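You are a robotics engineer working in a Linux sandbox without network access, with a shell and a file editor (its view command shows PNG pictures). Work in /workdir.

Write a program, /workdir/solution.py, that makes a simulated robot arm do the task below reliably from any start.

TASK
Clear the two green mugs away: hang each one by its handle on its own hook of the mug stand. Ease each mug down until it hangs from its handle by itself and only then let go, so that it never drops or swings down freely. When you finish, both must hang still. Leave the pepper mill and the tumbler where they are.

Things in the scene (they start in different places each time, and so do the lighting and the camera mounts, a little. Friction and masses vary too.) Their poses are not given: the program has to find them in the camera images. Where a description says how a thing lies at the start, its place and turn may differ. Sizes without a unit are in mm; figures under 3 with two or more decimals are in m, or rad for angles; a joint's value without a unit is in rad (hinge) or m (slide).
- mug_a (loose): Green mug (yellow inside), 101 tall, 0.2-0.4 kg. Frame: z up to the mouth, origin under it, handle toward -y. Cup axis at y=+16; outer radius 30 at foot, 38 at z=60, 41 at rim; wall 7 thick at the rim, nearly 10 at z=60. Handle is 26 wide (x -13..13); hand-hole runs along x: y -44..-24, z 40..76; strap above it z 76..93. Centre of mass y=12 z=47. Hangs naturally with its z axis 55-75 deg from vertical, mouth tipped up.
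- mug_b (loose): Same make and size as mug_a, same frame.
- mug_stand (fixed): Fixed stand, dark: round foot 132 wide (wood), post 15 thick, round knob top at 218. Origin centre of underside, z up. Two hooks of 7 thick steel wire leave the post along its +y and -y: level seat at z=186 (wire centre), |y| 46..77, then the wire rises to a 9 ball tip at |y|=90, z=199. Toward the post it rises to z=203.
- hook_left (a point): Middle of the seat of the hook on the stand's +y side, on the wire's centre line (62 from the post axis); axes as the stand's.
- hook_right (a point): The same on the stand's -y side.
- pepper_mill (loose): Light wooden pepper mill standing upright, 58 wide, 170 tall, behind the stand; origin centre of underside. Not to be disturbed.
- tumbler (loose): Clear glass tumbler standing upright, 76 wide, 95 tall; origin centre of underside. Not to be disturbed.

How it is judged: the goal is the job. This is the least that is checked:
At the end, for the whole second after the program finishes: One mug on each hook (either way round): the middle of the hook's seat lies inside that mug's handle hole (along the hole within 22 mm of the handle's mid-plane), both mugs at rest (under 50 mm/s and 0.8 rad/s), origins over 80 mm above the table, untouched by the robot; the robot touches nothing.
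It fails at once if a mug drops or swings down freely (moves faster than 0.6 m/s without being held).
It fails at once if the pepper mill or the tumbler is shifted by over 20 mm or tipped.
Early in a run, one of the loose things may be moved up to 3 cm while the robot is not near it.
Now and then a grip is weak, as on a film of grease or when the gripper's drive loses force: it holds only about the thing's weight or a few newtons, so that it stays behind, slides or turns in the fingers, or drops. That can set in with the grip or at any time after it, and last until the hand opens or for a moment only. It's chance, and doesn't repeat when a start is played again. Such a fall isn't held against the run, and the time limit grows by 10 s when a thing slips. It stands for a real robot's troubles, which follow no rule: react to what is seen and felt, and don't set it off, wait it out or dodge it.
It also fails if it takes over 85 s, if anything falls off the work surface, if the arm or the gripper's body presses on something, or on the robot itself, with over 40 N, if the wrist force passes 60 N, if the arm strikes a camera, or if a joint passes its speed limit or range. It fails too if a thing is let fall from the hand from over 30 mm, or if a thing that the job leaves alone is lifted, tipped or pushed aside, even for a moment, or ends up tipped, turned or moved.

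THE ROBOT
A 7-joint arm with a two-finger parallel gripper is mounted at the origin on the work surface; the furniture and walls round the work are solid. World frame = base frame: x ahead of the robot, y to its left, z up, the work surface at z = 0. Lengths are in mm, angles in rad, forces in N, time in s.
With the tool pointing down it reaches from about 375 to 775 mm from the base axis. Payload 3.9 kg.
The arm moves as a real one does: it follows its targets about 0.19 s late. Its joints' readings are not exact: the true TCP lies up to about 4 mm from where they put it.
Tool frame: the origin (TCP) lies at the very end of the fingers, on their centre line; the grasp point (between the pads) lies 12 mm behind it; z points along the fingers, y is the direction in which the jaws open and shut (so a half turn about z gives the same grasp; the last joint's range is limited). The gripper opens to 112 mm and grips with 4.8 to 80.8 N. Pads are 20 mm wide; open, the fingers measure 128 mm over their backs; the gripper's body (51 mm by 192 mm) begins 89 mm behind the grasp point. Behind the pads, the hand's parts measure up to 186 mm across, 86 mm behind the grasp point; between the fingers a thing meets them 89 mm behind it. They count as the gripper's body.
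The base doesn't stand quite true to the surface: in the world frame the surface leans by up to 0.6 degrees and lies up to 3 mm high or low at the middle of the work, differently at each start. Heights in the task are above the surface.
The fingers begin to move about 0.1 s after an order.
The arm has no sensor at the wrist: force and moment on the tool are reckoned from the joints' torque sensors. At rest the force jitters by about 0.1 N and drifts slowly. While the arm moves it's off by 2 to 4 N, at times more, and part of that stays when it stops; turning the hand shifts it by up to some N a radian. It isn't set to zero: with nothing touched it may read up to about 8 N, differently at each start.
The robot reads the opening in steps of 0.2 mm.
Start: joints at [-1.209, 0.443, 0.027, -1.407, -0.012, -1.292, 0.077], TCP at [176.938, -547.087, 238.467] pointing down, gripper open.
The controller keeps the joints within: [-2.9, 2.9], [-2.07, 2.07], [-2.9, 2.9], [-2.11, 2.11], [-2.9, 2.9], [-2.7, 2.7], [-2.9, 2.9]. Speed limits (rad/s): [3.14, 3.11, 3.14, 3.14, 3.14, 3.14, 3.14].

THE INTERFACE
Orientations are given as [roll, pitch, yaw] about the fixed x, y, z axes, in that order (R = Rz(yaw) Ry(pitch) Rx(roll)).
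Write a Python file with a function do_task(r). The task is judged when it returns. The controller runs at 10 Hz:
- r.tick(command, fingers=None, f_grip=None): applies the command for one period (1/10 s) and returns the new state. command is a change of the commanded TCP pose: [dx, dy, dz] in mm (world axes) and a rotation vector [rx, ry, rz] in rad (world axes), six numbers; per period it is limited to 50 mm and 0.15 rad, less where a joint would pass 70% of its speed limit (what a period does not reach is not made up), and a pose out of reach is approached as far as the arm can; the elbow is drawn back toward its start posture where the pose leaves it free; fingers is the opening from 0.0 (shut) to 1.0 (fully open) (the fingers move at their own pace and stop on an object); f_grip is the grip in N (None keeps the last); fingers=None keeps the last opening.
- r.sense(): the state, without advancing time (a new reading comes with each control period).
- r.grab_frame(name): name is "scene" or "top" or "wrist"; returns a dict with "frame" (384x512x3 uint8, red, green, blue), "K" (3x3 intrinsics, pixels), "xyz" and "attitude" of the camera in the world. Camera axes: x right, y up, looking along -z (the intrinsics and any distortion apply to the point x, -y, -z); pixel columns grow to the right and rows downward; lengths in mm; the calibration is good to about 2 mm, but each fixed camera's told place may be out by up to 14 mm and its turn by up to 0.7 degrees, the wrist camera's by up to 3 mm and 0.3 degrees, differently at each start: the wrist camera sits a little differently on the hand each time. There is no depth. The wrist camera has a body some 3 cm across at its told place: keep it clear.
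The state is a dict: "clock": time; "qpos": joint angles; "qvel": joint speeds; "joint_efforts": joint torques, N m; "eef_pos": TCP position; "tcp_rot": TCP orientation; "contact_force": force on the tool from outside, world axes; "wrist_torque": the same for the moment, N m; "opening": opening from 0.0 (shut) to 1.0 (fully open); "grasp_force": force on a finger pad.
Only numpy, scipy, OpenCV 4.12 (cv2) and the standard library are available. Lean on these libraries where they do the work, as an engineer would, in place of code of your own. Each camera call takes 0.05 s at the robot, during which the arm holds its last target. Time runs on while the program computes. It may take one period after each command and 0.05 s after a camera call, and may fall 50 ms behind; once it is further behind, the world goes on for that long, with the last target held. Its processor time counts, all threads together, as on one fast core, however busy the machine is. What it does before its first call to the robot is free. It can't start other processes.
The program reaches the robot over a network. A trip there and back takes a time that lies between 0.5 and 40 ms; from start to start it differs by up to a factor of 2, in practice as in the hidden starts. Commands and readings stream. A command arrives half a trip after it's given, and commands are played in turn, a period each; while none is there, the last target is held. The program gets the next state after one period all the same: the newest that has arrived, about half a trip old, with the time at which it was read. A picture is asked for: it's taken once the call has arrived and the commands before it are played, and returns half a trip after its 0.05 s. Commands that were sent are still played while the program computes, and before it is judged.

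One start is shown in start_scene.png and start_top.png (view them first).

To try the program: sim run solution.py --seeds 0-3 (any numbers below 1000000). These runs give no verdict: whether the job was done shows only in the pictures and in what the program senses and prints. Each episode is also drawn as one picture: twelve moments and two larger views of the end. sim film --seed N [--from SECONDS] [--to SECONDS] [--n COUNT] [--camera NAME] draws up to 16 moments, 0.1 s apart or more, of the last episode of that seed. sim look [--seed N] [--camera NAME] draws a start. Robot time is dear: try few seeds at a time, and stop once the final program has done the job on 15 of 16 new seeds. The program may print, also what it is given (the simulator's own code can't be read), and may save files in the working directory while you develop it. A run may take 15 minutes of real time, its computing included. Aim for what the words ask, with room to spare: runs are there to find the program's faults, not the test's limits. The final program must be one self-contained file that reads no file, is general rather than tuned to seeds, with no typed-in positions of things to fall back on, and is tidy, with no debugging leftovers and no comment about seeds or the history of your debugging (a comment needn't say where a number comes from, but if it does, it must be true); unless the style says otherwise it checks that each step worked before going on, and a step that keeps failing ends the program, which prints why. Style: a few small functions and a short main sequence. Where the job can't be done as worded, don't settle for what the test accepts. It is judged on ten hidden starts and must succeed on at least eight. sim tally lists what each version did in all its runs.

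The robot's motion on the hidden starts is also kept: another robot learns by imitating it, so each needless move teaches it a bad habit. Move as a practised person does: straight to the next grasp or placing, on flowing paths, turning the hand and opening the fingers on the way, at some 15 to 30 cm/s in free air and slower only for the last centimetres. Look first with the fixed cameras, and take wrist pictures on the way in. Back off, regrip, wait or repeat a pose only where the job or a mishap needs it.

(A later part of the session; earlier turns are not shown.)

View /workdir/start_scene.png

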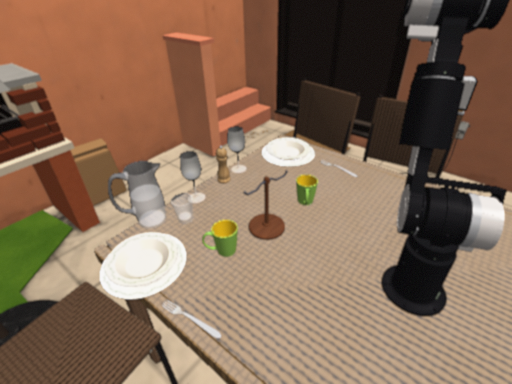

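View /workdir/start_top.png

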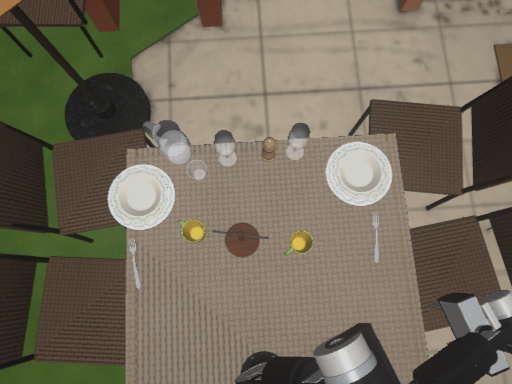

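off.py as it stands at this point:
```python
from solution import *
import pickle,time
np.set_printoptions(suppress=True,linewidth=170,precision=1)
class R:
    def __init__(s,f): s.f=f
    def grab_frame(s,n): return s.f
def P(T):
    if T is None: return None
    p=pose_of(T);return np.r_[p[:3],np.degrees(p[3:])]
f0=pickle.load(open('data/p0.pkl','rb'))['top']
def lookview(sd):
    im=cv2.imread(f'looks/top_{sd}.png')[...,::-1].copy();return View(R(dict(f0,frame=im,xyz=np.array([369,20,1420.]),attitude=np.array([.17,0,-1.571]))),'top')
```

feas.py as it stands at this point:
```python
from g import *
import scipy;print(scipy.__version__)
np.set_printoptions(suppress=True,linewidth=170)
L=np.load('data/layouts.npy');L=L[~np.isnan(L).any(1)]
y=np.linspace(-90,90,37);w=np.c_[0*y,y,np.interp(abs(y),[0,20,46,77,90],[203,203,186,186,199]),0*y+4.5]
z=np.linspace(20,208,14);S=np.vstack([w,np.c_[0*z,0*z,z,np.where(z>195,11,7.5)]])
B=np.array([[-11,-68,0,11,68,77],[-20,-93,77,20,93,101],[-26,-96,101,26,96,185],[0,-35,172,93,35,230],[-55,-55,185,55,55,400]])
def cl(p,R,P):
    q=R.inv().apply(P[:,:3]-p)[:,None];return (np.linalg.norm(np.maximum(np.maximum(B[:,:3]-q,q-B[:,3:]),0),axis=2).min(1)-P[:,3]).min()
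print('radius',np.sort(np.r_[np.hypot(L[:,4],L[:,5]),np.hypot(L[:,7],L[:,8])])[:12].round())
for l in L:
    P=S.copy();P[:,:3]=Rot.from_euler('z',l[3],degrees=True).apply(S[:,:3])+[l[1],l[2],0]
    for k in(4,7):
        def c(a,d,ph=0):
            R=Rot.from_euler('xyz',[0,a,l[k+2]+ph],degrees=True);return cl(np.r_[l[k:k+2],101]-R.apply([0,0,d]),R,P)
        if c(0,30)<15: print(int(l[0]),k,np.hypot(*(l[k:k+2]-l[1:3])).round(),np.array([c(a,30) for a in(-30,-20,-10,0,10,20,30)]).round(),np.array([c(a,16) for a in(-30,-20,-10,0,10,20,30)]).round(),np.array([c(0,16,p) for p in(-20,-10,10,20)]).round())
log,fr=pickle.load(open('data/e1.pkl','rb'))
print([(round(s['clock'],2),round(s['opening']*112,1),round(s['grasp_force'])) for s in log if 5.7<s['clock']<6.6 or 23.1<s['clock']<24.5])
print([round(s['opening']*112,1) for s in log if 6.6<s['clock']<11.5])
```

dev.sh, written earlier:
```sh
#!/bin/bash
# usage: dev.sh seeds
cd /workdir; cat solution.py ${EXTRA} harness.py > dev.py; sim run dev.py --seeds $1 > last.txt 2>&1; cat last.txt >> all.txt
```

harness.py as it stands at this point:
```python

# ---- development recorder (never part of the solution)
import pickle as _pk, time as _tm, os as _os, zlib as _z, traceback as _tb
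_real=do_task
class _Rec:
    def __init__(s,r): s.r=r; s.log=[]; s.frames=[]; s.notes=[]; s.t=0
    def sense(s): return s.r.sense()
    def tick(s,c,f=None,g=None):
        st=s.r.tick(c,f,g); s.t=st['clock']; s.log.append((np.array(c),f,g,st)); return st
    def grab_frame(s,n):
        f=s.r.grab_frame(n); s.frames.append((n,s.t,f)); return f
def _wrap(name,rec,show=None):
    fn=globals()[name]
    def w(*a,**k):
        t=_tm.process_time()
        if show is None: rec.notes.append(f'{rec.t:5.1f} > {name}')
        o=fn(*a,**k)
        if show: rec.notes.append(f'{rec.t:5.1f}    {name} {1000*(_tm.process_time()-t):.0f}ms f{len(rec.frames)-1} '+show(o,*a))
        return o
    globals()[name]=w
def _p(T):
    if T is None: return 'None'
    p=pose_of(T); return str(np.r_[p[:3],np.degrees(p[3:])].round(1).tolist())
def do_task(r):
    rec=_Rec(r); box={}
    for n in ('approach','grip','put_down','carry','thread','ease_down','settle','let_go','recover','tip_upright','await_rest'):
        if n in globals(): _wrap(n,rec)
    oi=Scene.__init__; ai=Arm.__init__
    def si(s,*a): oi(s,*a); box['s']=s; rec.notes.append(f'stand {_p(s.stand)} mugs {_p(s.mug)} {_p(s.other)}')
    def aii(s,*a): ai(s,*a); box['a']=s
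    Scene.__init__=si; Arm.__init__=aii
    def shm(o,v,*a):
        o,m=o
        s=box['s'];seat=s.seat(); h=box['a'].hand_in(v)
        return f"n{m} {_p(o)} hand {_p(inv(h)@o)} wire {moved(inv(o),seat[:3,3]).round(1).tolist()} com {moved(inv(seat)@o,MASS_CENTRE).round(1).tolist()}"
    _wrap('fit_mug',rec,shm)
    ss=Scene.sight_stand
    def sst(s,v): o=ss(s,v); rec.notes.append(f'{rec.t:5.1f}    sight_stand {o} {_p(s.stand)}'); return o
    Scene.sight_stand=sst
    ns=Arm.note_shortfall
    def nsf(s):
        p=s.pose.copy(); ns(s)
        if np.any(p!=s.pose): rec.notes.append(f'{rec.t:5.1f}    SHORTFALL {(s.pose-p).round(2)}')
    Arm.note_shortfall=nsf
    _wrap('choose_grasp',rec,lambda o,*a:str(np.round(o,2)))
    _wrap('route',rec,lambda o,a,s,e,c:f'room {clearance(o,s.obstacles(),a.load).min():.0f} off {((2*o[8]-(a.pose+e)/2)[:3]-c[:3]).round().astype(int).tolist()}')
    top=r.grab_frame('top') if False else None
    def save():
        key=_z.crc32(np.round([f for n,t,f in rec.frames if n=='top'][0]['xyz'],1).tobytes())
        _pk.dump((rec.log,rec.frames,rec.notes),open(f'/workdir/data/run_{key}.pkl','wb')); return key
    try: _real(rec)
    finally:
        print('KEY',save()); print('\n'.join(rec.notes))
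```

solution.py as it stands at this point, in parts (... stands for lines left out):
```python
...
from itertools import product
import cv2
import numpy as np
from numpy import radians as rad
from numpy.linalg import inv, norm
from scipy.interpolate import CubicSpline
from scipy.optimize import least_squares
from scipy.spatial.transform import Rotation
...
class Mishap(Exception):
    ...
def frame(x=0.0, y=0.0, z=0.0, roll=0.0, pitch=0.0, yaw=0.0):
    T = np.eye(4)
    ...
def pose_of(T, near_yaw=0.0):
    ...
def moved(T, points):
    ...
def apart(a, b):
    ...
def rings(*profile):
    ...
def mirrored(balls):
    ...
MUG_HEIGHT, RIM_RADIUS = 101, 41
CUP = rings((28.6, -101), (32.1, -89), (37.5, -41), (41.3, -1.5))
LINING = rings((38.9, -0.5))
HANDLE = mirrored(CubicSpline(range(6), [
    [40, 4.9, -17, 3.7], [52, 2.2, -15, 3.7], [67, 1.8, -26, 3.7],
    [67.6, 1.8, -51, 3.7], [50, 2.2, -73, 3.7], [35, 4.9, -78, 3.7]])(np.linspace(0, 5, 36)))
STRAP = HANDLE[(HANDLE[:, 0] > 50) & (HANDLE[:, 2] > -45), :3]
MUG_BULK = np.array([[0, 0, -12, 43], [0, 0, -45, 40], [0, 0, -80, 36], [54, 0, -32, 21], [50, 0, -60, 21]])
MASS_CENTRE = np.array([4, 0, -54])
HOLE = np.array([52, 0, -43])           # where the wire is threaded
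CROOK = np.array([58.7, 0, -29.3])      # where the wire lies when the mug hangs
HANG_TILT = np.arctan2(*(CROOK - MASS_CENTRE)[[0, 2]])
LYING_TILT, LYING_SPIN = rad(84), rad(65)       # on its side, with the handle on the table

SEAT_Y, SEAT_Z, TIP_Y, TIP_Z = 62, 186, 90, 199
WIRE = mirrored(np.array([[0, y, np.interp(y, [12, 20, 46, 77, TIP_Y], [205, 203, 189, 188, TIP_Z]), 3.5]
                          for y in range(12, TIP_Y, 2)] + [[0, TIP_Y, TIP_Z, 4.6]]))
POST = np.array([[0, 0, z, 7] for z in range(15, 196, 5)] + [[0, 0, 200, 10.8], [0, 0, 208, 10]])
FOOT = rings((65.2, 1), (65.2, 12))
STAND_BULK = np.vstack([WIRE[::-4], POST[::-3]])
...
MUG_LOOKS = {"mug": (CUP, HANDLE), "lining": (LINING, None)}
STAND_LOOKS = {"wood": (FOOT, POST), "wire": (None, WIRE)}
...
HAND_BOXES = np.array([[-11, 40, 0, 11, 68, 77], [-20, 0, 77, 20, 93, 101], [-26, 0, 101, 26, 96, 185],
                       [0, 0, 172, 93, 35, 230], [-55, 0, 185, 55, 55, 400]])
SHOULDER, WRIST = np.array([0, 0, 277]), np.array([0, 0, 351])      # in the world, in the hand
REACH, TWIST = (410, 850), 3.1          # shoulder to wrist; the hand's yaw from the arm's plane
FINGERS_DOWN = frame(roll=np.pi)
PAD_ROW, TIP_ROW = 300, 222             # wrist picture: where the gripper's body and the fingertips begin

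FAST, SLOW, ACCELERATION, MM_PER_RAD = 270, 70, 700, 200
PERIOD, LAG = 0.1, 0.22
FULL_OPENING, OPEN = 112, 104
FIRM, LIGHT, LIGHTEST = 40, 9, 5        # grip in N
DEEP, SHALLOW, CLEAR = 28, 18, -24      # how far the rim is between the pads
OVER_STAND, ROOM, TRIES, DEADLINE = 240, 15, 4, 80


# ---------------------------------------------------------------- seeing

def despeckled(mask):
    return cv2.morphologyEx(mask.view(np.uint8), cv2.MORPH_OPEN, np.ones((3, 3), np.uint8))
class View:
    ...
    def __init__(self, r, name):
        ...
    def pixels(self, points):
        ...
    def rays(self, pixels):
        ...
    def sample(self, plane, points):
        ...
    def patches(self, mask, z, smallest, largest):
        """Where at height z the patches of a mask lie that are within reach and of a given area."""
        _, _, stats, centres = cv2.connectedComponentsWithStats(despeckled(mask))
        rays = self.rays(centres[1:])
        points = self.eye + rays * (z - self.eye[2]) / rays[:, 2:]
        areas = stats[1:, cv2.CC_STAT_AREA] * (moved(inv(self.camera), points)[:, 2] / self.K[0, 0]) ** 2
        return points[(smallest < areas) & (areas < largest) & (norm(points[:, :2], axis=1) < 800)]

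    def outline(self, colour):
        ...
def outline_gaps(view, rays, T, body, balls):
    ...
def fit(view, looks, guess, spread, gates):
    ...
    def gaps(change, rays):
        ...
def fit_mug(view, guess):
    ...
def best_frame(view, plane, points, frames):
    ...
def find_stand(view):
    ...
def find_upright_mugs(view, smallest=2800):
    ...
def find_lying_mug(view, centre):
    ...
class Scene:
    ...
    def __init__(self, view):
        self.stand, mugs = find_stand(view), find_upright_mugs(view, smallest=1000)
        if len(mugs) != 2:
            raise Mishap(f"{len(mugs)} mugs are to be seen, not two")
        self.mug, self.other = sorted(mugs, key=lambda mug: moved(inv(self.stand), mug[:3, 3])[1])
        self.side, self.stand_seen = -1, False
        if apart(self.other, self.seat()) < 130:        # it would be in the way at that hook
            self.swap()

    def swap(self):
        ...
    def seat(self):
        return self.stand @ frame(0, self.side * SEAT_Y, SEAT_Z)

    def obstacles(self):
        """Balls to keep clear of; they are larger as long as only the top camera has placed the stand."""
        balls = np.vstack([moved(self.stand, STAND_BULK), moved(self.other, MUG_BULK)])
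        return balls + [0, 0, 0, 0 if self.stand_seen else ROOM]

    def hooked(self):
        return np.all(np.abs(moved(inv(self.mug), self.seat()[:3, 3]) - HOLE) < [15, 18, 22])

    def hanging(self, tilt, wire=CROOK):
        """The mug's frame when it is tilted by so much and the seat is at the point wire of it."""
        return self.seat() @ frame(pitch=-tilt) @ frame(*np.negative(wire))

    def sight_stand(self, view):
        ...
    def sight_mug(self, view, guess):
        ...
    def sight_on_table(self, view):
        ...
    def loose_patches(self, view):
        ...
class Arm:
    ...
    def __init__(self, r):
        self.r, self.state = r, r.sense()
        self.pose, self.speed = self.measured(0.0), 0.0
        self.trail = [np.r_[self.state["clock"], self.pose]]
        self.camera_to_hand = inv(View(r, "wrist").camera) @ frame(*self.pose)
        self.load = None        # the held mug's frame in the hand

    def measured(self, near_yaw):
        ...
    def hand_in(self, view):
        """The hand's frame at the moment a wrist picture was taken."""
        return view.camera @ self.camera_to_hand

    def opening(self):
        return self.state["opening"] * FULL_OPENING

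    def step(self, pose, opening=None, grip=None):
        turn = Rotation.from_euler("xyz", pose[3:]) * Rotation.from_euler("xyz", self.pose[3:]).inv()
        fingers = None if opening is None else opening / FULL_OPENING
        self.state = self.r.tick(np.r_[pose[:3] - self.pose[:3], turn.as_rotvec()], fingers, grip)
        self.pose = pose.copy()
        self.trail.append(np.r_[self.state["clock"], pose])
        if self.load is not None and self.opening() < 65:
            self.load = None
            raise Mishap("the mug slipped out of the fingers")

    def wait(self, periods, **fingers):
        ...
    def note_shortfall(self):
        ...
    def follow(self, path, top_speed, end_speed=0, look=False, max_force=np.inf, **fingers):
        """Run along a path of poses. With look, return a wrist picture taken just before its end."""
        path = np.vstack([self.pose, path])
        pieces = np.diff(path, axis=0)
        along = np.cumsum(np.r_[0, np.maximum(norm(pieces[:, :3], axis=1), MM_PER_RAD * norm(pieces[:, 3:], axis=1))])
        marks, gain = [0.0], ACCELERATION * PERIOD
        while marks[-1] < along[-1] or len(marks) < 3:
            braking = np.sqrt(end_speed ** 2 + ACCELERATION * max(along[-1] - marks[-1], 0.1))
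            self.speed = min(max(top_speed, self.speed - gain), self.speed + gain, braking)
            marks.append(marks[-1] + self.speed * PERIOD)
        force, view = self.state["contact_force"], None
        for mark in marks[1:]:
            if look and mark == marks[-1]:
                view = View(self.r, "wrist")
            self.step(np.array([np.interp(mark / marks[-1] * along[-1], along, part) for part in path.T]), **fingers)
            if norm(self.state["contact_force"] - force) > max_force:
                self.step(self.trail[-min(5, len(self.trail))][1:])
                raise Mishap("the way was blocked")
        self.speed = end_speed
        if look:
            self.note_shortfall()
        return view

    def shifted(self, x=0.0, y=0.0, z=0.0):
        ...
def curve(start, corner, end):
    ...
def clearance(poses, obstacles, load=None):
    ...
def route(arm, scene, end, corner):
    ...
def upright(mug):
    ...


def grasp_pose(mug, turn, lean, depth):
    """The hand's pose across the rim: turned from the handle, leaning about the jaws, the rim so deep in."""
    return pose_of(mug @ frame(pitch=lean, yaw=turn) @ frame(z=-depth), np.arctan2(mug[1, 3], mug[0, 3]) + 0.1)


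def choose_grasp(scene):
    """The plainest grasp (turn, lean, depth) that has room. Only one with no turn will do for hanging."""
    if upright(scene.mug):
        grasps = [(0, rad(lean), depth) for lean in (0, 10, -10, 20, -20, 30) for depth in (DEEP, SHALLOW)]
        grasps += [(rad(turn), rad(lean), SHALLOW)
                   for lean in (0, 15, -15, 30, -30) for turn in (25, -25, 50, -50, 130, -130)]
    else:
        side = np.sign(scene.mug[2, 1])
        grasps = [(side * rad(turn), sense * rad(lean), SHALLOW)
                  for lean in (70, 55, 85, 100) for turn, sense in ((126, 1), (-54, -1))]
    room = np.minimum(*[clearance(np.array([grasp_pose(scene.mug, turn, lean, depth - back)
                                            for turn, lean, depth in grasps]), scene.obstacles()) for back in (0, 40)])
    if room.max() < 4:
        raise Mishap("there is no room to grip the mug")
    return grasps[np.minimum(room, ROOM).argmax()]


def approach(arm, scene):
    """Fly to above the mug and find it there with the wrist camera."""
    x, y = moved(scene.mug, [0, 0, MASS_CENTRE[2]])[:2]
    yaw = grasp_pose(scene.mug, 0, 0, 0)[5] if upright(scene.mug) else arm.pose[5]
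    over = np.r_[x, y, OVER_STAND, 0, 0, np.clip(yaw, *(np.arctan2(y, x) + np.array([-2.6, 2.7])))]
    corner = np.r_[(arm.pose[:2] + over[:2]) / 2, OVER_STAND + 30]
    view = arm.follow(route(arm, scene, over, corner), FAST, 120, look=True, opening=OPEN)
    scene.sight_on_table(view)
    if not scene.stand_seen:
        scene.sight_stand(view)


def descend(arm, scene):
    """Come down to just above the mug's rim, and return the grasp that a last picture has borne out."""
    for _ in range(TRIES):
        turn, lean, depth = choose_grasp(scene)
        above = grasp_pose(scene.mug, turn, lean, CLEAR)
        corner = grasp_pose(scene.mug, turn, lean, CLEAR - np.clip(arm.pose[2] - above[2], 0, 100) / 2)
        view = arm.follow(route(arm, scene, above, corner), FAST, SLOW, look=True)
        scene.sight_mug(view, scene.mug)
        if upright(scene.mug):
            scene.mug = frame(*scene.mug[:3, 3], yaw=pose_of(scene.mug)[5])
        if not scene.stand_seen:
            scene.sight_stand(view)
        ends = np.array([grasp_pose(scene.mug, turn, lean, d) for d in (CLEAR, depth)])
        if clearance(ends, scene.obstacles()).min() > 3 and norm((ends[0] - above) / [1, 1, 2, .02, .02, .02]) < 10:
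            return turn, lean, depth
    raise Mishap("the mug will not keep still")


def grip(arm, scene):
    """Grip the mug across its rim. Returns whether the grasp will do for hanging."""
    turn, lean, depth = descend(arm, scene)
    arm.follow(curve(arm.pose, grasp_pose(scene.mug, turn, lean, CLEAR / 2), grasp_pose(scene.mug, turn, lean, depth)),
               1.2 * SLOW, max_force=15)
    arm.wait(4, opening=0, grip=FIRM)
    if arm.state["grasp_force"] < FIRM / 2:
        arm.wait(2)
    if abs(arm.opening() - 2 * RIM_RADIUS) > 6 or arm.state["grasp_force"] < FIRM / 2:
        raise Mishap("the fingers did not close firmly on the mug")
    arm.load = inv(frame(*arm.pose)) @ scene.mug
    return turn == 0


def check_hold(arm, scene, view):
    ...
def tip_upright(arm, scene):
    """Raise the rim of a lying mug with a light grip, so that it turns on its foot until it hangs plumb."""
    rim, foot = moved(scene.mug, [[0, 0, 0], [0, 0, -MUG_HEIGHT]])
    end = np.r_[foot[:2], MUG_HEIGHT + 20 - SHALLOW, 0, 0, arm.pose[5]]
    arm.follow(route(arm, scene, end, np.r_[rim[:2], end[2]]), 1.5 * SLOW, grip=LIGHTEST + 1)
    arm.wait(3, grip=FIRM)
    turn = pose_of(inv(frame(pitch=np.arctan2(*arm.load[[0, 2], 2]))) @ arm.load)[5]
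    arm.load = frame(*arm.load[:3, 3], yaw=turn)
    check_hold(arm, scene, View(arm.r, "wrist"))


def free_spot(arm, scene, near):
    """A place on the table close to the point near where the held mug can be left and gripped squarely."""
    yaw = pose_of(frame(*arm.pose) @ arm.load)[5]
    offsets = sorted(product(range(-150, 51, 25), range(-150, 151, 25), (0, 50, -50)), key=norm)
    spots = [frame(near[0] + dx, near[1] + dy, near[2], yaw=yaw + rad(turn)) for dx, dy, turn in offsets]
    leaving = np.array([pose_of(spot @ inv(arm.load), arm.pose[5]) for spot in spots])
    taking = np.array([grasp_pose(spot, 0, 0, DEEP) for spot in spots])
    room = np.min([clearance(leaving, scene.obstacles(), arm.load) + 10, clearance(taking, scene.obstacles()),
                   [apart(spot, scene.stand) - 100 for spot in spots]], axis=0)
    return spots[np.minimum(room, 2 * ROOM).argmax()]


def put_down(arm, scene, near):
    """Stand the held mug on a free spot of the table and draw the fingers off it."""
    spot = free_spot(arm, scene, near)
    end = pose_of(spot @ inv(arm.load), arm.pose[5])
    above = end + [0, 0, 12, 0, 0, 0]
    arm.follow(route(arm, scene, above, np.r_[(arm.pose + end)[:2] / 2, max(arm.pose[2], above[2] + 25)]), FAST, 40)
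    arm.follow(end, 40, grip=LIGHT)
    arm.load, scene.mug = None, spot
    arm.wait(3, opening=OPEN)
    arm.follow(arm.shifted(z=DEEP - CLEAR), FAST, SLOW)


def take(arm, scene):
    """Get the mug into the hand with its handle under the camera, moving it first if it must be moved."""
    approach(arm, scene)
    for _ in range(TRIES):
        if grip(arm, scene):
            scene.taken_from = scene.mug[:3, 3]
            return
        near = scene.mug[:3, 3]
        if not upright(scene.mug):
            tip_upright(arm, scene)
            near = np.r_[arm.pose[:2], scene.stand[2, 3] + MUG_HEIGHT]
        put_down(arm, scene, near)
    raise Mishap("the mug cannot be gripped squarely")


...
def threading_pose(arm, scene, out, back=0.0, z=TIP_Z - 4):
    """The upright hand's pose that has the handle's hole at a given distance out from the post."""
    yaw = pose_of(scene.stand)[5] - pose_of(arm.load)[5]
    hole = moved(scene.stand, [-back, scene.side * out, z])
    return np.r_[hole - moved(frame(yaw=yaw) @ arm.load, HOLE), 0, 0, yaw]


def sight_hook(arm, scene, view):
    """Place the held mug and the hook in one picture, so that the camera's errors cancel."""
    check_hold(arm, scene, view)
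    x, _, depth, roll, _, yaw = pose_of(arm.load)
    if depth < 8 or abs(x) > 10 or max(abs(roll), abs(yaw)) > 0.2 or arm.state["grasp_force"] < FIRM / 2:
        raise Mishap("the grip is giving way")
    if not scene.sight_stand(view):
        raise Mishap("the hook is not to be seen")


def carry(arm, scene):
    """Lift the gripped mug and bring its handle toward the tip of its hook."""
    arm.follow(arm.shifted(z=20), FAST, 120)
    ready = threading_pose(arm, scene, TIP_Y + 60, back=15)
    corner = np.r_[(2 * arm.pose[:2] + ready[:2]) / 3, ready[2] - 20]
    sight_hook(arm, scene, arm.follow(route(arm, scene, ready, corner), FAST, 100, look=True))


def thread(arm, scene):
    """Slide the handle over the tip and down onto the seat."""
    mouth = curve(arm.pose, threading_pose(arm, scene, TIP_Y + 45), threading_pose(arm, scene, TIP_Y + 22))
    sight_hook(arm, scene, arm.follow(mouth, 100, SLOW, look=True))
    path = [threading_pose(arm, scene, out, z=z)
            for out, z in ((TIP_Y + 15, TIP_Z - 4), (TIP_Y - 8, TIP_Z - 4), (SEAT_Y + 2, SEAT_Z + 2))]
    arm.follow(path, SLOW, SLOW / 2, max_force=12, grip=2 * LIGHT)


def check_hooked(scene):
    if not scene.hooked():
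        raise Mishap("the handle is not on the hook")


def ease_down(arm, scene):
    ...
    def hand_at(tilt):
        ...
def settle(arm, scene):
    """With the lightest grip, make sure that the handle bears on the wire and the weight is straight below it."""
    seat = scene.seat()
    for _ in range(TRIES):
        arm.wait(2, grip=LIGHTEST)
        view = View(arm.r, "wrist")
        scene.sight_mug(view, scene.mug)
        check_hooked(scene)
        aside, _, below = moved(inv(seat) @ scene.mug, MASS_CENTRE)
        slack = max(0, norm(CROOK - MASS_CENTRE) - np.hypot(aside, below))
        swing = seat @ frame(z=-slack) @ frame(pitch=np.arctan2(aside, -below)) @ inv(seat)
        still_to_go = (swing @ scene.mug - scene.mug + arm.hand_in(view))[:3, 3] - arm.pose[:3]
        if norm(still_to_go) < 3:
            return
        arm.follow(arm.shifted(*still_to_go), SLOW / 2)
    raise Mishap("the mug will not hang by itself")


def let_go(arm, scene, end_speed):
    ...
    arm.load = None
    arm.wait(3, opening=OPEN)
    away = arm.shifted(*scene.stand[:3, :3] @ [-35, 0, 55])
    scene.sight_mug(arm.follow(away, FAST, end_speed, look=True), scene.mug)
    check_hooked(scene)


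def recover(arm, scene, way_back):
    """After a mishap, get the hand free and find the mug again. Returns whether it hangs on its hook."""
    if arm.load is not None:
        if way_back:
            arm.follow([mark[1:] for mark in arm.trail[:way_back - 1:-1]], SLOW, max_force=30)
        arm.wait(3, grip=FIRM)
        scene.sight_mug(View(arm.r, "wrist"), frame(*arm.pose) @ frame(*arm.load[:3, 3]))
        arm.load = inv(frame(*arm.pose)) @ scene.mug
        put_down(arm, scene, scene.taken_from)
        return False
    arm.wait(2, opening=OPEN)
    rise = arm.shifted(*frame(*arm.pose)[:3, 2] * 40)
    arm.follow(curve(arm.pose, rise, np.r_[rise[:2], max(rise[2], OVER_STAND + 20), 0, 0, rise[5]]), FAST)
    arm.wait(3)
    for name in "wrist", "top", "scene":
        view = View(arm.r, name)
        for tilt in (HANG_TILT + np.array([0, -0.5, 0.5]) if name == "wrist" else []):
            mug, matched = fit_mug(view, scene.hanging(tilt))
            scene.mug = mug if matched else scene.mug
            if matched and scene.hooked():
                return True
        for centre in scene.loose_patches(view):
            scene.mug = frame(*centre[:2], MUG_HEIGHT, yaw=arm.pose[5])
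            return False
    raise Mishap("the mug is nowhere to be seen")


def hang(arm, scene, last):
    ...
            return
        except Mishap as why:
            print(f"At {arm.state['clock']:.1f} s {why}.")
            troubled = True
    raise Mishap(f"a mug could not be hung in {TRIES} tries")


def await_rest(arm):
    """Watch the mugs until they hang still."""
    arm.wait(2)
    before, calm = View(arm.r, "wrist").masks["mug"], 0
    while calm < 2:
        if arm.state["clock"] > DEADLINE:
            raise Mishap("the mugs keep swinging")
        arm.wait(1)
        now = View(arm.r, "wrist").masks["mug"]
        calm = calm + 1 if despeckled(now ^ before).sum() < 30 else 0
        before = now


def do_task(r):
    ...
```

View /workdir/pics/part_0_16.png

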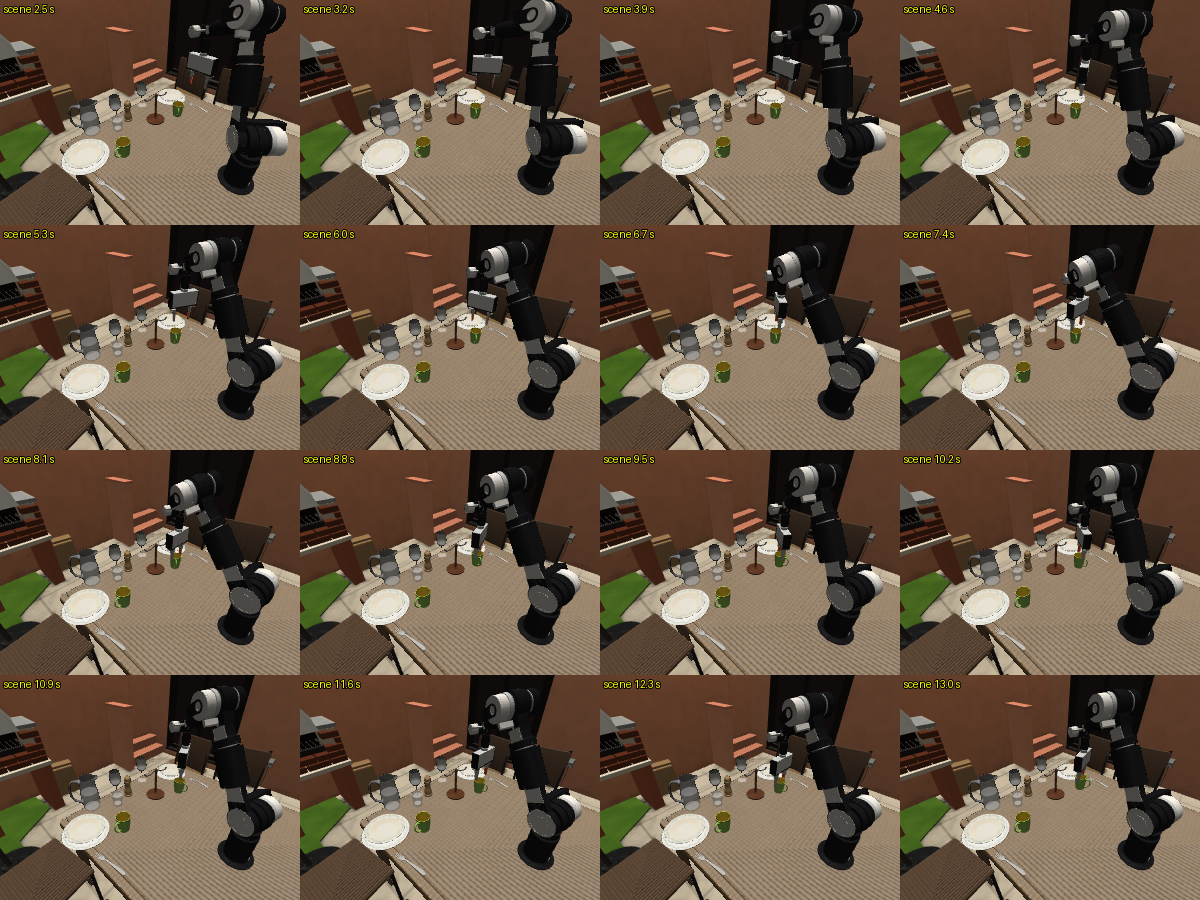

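```bash
cd /workdir; export OMP_NUM_THREADS=1 OPENBLAS_NUM_THREADS=1; cat > feas.py <<'EOF'
from off import *
L=np.load('data/lay2.npy');rng=np.random.default_rng(0)
leans=(0,10,-10,20,-20,30,-30,40,50)
rows=[]
for l in L:
  for rep in range(3):
    S=frame(l[1],l[2],0,yaw=rad(l[3]));ob=moved(S,STAND_BULK)
    for k in(4,7):
        d=rng.normal(size=2);d*=20*(rep==2)/norm(d)
        m=frame(*(l[k:k+2]+d),101,yaw=rad(l[k+2]+rng.normal()*3))
        if apart(m,S)<112: continue
        def c(t,a,dp): return min(clearance(np.array([grasp_pose(m,rad(t),rad(a),dp-b) for b in(0,20,42)]),ob))
        sq=np.array([max(c(0,a,28),c(0,a,18)) for a in leans])
        rows.append(sq)
        if rep==0 and sq[:7].max()<8: print(int(l[0]),k,sq.round(),'|',np.array([[c(t,a,18) for t in(15,-15,30,-30,50,-50)] for a in(0,25,-25)]).round().tolist())
rows=np.array(rows)
for th in(15,8,5):
    print(th,[ (leans[n-1],round(200*np.mean(rows[:,:n].max(1)<th),1)) for n in(1,3,5,6,7,8,9)])
EOF
python3 feas.py
```

```text
10 4 [ -5.  -4.  -5.  -4.  -5. -23.   7. -55. -79.] | [[-4.0, -5.0, 8.0, -5.0, 3.0, 7.0], [-31.0, -4.0, -47.0, -5.0, -48.0, -5.0], [-5.0, 13.0, -5.0, 28.0, -5.0, 46.0]]
15 [(0, np.float64(9.2)), (-10, np.float64(6.7)), (-20, np.float64(4.4)), (30, np.float64(3.6)), (-30, np.float64(2.1)), (40, np.float64(1.9)), (50, np.float64(1.7))]
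8 [(0, np.float64(6.5)), (-10, np.float64(4.8)), (-20, np.float64(3.4)), (30, np.float64(1.9)), (-30, np.float64(0.8)), (40, np.float64(0.6)), (50, np.float64(0.6))]
5 [(0, np.float64(6.1)), (-10, np.float64(4.4)), (-20, np.float64(2.5)), (30, np.float64(1.3)), (-30, np.float64(0.0)), (40, np.float64(0.0)), (50, np.float64(0.0))]
```

```bash
cd /workdir; python3 - <<'EOF'
s=open('solution.py').read()
def rep(a,b):
    global s
    assert s.count(a)==1,(s.count(a),a)
    s=s.replace(a,b)
def block(a,b,new):
    global s
    i=s.index(a);j=s.index(b,i);s=s[:i]+new+s[j:]
rep("CROOK = np.array([58.7, 0, -29.3])      #","CROOK = np.array([59.6, 0, -29.1])      #")
rep("FIRM, LIGHT, LIGHTEST = 40, 9, 5        # grip in N","FIRM, GENTLE, LIGHT, LIGHTEST = 35, 16, 9, 5        # grip in N")
rep("OVER_STAND, ROOM, TRIES, DEADLINE = 240, 15, 4, 80","OVER_STAND, ROOM, LEAST_ROOM = 240, 15, 7\nTRIES, DEADLINE = 5, 80")
rep('''        """Where at height z the patches of a mask lie that are within reach and of a given area."""''','''        """Where at height z a mask's patches lie that are within reach and of a given area, largest first."""''')
rep('''        return points[(smallest < areas) & (areas < largest) & (norm(points[:, :2], axis=1) < 800)]''','''        return [points[i] for i in np.argsort(-areas) if smallest < areas[i] < largest and norm(points[i, :2]) < 800]''')
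block("        self.stand, mugs = find_stand","    def swap",'''        self.stand, mugs = find_stand(view), find_upright_mugs(view, smallest=800)[:2]
        if len(mugs) < 2:
            raise Mishap("two mugs are not to be seen")
        self.mug, self.other = sorted(mugs, key=lambda mug: moved(inv(self.stand), mug[:3, 3])[1])
        self.side, self.stand_seen, self.taken_from = -1, False, None
        if clearance(grasp_pose(self.other, 0, 0, DEEP)[None], moved(self.hanging(HANG_TILT), MUG_BULK)) < ROOM:
            self.swap()         # once hung, the nearer mug would be in the way of taking the other

''')
block("def choose_grasp","def approach",'''def choose_grasp(arm, scene):
    """The plainest grasp (turn, lean, depth) that has room. Only one with no turn will do for hanging."""
    if upright(scene.mug):
        grasps = np.array(list(product(rad([0, 20, -20, 35, -35, 50, -50, 130, -130]),
                                       rad(range(-30, 31, 10)), (DEEP, SHALLOW))))
        awkward = np.abs(grasps[:, 1]) + (grasps[:, 2] < DEEP) / 6 + 3 * (grasps[:, 0] != 0)
    else:
        side = np.sign(scene.mug[2, 1])
        grasps = np.array([(side * rad(turn), sense * rad(lean), SHALLOW)
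                           for turn, sense in ((126, 1), (-54, -1)) for lean in (55, 70, 85, 100)])
        awkward = np.abs(np.abs(grasps[:, 1]) - rad(70)) + (grasps[:, 1] < 0)
    poses = np.array([grasp_pose(scene.mug, *grasp) for grasp in grasps])
    above = poses + np.c_[Rotation.from_euler("xyz", poses[:, 3:]).apply([0, 0, 40]), 0 * poses[:, 3:]]
    room = np.minimum(clearance(poses, scene.obstacles()), clearance(above, scene.obstacles()))
    if room.max() < LEAST_ROOM:
        raise Mishap("there is no room to grip the mug")
    cost = awkward + np.abs(poses[:, 5] - arm.pose[5]) / 2 + np.maximum(ROOM - room, 0) / 12
    return grasps[np.where(room < LEAST_ROOM, np.inf, cost).argmin()]


''')
rep("turn, lean, depth = choose_grasp(scene)","turn, lean, depth = choose_grasp(arm, scene)")
rep('''        if not scene.stand_seen:
            scene.sight_stand(view)
        ends''','''        if apart(scene.mug, scene.stand) < 230:
            scene.sight_stand(view)
        ends''')
block("    arm.wait(4, opening=0","    arm.load = inv(frame",'''    arm.wait(4, opening=0, grip=GENTLE)
    if not arm.pressing():
        arm.wait(2)
    if abs(arm.opening() - 2 * RIM_RADIUS) > 6 or not arm.pressing():
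        raise Mishap("the fingers did not close firmly on the mug")
''')
rep('''        self.load = None        # the held mug's frame in the hand
''','''        self.load = None        # the held mug's frame in the hand
        self.grips = [0]        # the grip ordered in each period
''')
rep('''    def step(self, pose''','''    def pressing(self):
        """Whether the pads press with at least half the force that has lately been ordered."""
        return self.state["grasp_force"] > min(self.grips[-4:]) / 2

    def step(self, pose''')
rep('''        if self.load is not None and self.opening() < 65:
            self.load = None
            raise Mishap("the mug slipped out of the fingers")
''','''        self.grips.append(self.grips[-1] if grip is None else grip)
        if self.load is not None and self.opening() < 70:
            self.load = None
            raise Mishap("the mug slipped out of the fingers")
''')
rep('''                raise Mishap("the way was blocked")
''','''                raise Mishap("the way was blocked")
            if self.load is not None and self.grips[-1] == FIRM and not self.pressing():
                raise Mishap("the grip lost its force")
''')
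rep('''            scene.taken_from = scene.mug[:3, 3]
            return
        near = scene.mug[:3, 3]
        if not upright(scene.mug):
            tip_upright(arm, scene)
            near = np.r_[arm.pose[:2], scene.stand[2, 3] + MUG_HEIGHT]
        put_down(arm, scene, near)
''','''            arm.follow(arm.shifted(z=20), FAST, 120)
            return
        if not upright(scene.mug):
            tip_upright(arm, scene)
        put_down(arm, scene)
''')
rep('''    arm.load = inv(frame(*arm.pose)) @ scene.mug
    return turn == 0
''','''    arm.load = inv(frame(*arm.pose)) @ scene.mug
    scene.taken_from = scene.mug[:3, 3] if upright(scene.mug) else np.r_[
        moved(scene.mug, [0, 0, -MUG_HEIGHT])[:2], scene.mug[2, 3] - RIM_RADIUS + MUG_HEIGHT]
    return turn == 0
''')
rep('''    rim, foot = moved(scene.mug, [[0, 0, 0], [0, 0, -MUG_HEIGHT]])
    end = np.r_[foot[:2], MUG_HEIGHT + 20 - SHALLOW, 0, 0, arm.pose[5]]
    arm.follow(route(arm, scene, end, np.r_[rim[:2], end[2]]), 1.5 * SLOW, grip=LIGHTEST + 1)
''','''    end = np.r_[scene.taken_from + [0, 0, 15 - SHALLOW], 0, 0, arm.pose[5]]
    arm.follow(route(arm, scene, end, np.r_[arm.pose[:2], end[2]]), 1.5 * SLOW, grip=LIGHTEST + 1)
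''')
rep('''def free_spot(arm, scene, near):
    """A place on the table close to the point near where the held mug can be left and gripped squarely."""
    yaw = pose_of(frame(*arm.pose) @ arm.load)[5]
''','''def free_spot(arm, scene):
    """A place close to where the held mug was taken from at which it can be left and then gripped squarely."""
    near, yaw = scene.taken_from, pose_of(frame(*arm.pose) @ arm.load)[5]
''')
rep("def put_down(arm, scene, near):","def put_down(arm, scene):")
rep("free_spot(arm, scene, near)","free_spot(arm, scene)")
rep('''    arm.follow(route(arm, scene, above, np.r_[(arm.pose + end)[:2] / 2, max(arm.pose[2], above[2] + 25)]), FAST, 40)
    arm.follow(end, 40, grip=LIGHT)
    arm.load, scene.mug = None, spot
''','''    corner = np.r_[(arm.pose + end)[:2] / 2, max(arm.pose[2], above[2] + 25)]
    arm.follow(route(arm, scene, above, corner), FAST, 40, grip=2 * GENTLE)
    arm.follow(end, 40, grip=LIGHT)
    arm.wait(1)
    arm.load, scene.mug = None, spot
''')
block("def sight_hook","def thread(",'''def held_well(arm):
    x, _, depth, roll, _, yaw = pose_of(arm.load)
    return depth > 8 and abs(x) < 10 and max(abs(roll), abs(yaw)) < 0.2 and arm.pressing()


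def sight_hook(arm, scene, view):
    """Place the held mug and the hook in one picture, so that the camera's errors cancel."""
    check_hold(arm, scene, view)
    if not held_well(arm):
        raise Mishap("the grip is giving way")
    if not scene.sight_stand(view):
        raise Mishap("the hook is not to be seen")


def carry(arm, scene):
    """Bring the held mug's handle toward the tip of its hook."""
    ready = threading_pose(arm, scene, TIP_Y + 60, back=15)
    corner = np.r_[(2 * arm.pose[:2] + ready[:2]) / 3, max(arm.pose[2], ready[2] - 20)]
    sight_hook(arm, scene, arm.follow(route(arm, scene, ready, corner), FAST, 100, look=True, grip=FIRM))


''')
rep("max_force=12, grip=2 * LIGHT)","max_force=12, grip=GENTLE)")
rep("        arm.wait(2, grip=LIGHTEST)","        arm.wait(3, grip=LIGHTEST)")
rep("norm(still_to_go) < 3","norm(still_to_go) < 2.5")
block("def recover","def await_rest",'''def secure_hold(arm, scene, way_back):
    """After a mishap with the mug in hand: back off the hook, and set the mug down unless it is still held well."""
    if way_back:
        arm.follow([mark[1:] for mark in arm.trail[:way_back - 1:-1]], SLOW, max_force=30)
    arm.wait(2)
    check_hold(arm, scene, View(arm.r, "wrist"))
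    if not held_well(arm):
        put_down(arm, scene)


def search(arm, scene):
    """After a mishap with an empty hand: rise and look for the mug. Returns whether it hangs on its hook."""
    arm.wait(2, opening=OPEN)
    rise = arm.shifted(*frame(*arm.pose)[:3, 2] * 60)
    arm.follow(route(arm, scene, np.r_[rise[:2], max(rise[2], OVER_STAND + 20), 0, 0, rise[5]], rise), FAST)
    arm.wait(3)
    view = View(arm.r, "wrist")
    for tilt in HANG_TILT + np.array([0, -0.5, 0.5]):
        mug, matched = fit_mug(view, scene.hanging(tilt))
        if matched and scene.hooked(mug):
            scene.mug = mug
            return True
    patches = (scene.loose_patches(view) or scene.loose_patches(View(arm.r, "top"))
               or scene.loose_patches(View(arm.r, "scene")))
    if not patches:
        raise Mishap("the mug is nowhere to be seen")
    scene.mug = frame(*patches[0][:2], MUG_HEIGHT, yaw=arm.pose[5])
    return False


def hang(arm, scene, last):
    """Hang the current mug, taking the job up again after a mishap."""
    way_back = None
    for attempt in range(TRIES):
        try:
            if arm.load is not None:
                secure_hold(arm, scene, way_back)
            elif attempt and search(arm, scene):
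                return
            way_back = None
            if arm.load is None:
                take(arm, scene)
            carry(arm, scene)
            way_back = len(arm.trail)
            thread(arm, scene)
            ease_down(arm, scene)
            settle(arm, scene)
            let_go(arm, scene, 0 if last else 150)
            return
        except Mishap as why:
            print(f"At {arm.state['clock']:.1f} s {why}.")
    raise Mishap(f"a mug could not be hung in {TRIES} tries")


''')
rep('''    def hooked(self):
        return np.all(np.abs(moved(inv(self.mug)''','''    def hooked(self, mug):
        return np.all(np.abs(moved(inv(mug)''')
rep("    if not scene.hooked():","    if not scene.hooked(scene.mug):")
open('solution.py','w').write(s)
h=open('harness.py').read()
h=h.replace("'recover',","'secure_hold','search',");open('harness.py','w').write(h)
EOF
cat > summ.py <<'EOF'
import re,sys
t=open(sys.argv[1] if len(sys.argv)>1 else 'last.txt').read()
for b in re.split(r'(?m)^(?=seed \d+: )',t):
    if not b.strip(): continue
    L=[l.strip() for l in b.split('\n')]
    print(L[0],re.search(r"\{.*\}",b).group(0),[l for l in L if l.startswith('KEY')])
    for l in L:
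        if re.match(r'At |Stopped|Both|Trace|\w*Error|stand ',l) or 'SHORTFALL' in l or ('choose_grasp' in l and '[ 0.  0. 28.]' not in l): print('     ',l[:150])
    stage='';o=[]
    for l in L:
        if ' > ' in l: stage=l.split('> ')[1]
        m=re.search(r'fit_mug \d+ms f\d+ n(\d+) (\[.*?\]) hand (\[.*?\]) wire (\[.*?\]) com (\[.*?\])',l)
        if m:
            n=int(m[1]);p,h,w,c=[eval(x) for x in m.groups()[1:]]
            if n==0: o.append(f'{stage}:NOFIT')
            elif stage=='thread': o.append(f'| hold x{h[0]} z{h[2]} r{h[3]} y{h[5]}')
            elif stage in('settle','let_go'): o.append(f'{stage[0]}({-p[4]:.0f} {c[0]} w{w[0]},{w[1]})')
    print('     ',' '.join(o))
EOF
./dev.sh 200-207; python3 summ.py
```

```text
seed 200: ran (22.9 s) {'wrist_N': 8.74, 'joint_speed': 0.52} ['KEY 1511985650']
      Both mugs hang still.
      stand [656.0, -14.0, 0.0, 0.0, 0.0, -18.0] mugs [373.8, -298.0, 101.0, 0.0, 0.0, 68.0] [539.7, 116.0, 101.0, 0.0, 0.0, 72.0]
      | hold x0.6 z26.6 r-0.6 y-0.5 s(62 -3.9 w59.3,-2.1) s(65 -1.2 w60.6,-0.9) l(65 -1.5 w58.7,-1.4) | hold x0.5 z26.6 r-0.3 y-1.1 s(63 -3.0 w56.0,0.2) s(66 -1.3 w59.8,-0.8) l(65 -3.6 w59.0,-0.5)
seed 201: ran (22.31 s) {'wrist_N': 9.94, 'joint_speed': 0.48} ['KEY 389667313']
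      Both mugs hang still.
      stand [593.0, 73.0, 0.0, 0.0, 0.0, 3.0] mugs [446.1, -201.1, 101.0, 0.0, 0.0, 96.0] [379.2, 268.5, 101.0, 0.0, 0.0, 88.0]
      | hold x0.1 z26.1 r-0.4 y-0.5 s(62 -2.6 w56.8,-1.7) l(65 -1.3 w59.2,-0.4) | hold x0.9 z25.6 r-0.6 y-0.2 s(60 -6.0 w59.0,-6.8) s(64 -1.1 w59.0,-6.9) l(65 -1.6 w59.9,-6.7)
seed 202: ran (23.48 s) {'wrist_N': 9.06, 'joint_speed': 0.41} ['KEY 1747735630']
      Both mugs hang still.
      stand [521.0, -68.0, 0.0, 0.0, 0.0, 9.0] mugs [437.5, -226.5, 101.0, 0.0, 0.0, 116.0] [475.1, 333.7, 101.0, 0.0, 0.0, 140.0]
      12.6    SHORTFALL [ -0.22 -10.17   3.4    0.     0.    -0.02]
      13.4    SHORTFALL [ 1.5   9.94  0.89 -0.01 -0.    0.02]
      | hold x0.3 z26.4 r-0.3 y-0.0 s(63 -2.7 w60.6,-2.4) l(64 -0.9 w59.7,-4.9) | hold x1.2 z29.5 r1.1 y2.7 s(67 -1.0 w62.2,-2.1) s(69 1.6 w62.6,-0.3) l(65 -1.1 w61.0,3.6)
seed 203: ran (21.86 s) {'wrist_N': 9.54, 'joint_speed': 0.4} ['KEY 3498319683']
      Both mugs hang still.
      stand [587.0, -56.0, 0.0, 0.0, 0.0, -12.0] mugs [493.9, -195.3, 101.0, 0.0, 0.0, 64.0] [475.6, 357.5, 101.0, 0.0, 0.0, 104.0]
      | hold x-0.0 z25.9 r-0.4 y-0.1 s(62 -3.1 w58.1,-2.2) s(64 -0.5 w59.5,1.9) l(65 -0.6 w58.6,-0.8) | hold x0.5 z26.8 r0.1 y-0.8 s(63 -3.0 w58.0,-0.7) l(65 -2.1 w58.6,-3.9)
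seed 204: ran (20.59 s) {'wrist_N': 9.47, 'joint_speed': 0.44} ['KEY 538002816']
      Both mugs hang still.
      stand [671.0, -38.0, 0.0, 0.0, 0.0, -9.0] mugs [524.8, -273.6, 101.0, 0.0, 0.0, 68.0] [449.5, 240.5, 101.0, 0.0, 0.0, 72.0]
      | hold x0.5 z26.0 r0.2 y-1.0 s(61 -3.4 w57.2,-1.5) l(64 -1.1 w59.3,-0.6) | hold x1.0 z25.5 r-0.5 y-0.4 s(62 -2.6 w56.6,0.1) l(65 -2.1 w60.7,-0.1)
seed 205: ran (25.15 s) {'wrist_N': 9.03, 'joint_speed': 0.47} ['KEY 1956998552']
      At 14.0 s the mug slipped out of the fingers.
      Both mugs hang still.
      stand [683.0, 85.0, 0.0, 0.0, 0.0, 0.0] mugs [363.7, -266.9, 101.0, 0.0, 0.0, 72.0] [469.5, 315.9, 101.0, 0.0, 0.0, 60.0]
      | hold x0.6 z27.1 r-0.0 y-1.0 s(62 -3.5 w57.4,-1.7) s(66 -0.4 w59.3,-0.8) l(66 -1.2 w58.6,-1.4) search:NOFIT search:NOFIT search:NOFIT | hold x0.5 z25.7 r-0.1 y-0.6 s(63 -2.6 w56.5,0.1) l(65 -2.9 w59.9,-1.1)
seed 206: ran (25.12 s) {'wrist_N': 7.98, 'joint_speed': 0.45} ['KEY 2236930337']
      Both mugs hang still.
      stand [614.0, 37.0, 0.0, 0.0, 0.0, 3.0] mugs [600.0, -243.6, 101.0, 0.0, 0.0, 132.0] [475.9, 109.3, 101.0, 0.0, 0.0, 120.0]
      | hold x-0.8 z27.4 r-0.1 y-0.5 s(62 -3.0 w57.1,-1.1) s(65 0.3 w59.0,4.7) l(65 -0.7 w56.3,2.8) | hold x0.2 z26.1 r-0.4 y-0.5 s(62 -2.8 w56.0,-7.4) l(64 -3.1 w58.5,-5.2)
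seed 207: ran (20.07 s) {'wrist_N': 11.33, 'joint_speed': 0.4} ['KEY 2232670579']
      Both mugs hang still.
      stand [521.0, -71.0, 0.0, 0.0, 0.0, 3.0] mugs [369.7, -203.3, 101.0, 0.0, 0.0, 56.0] [480.3, 268.9, 101.0, 0.0, 0.0, 88.0]
      | hold x1.0 z25.4 r0.7 y-1.1 ease_down:NOFIT s(62 -3.0 w59.1,-3.2) l(64 -1.1 w59.7,-4.4) | hold x0.8 z25.7 r0.6 y-0.5 s(63 -2.3 w59.4,4.1) l(64 -1.8 w59.8,4.8)
```

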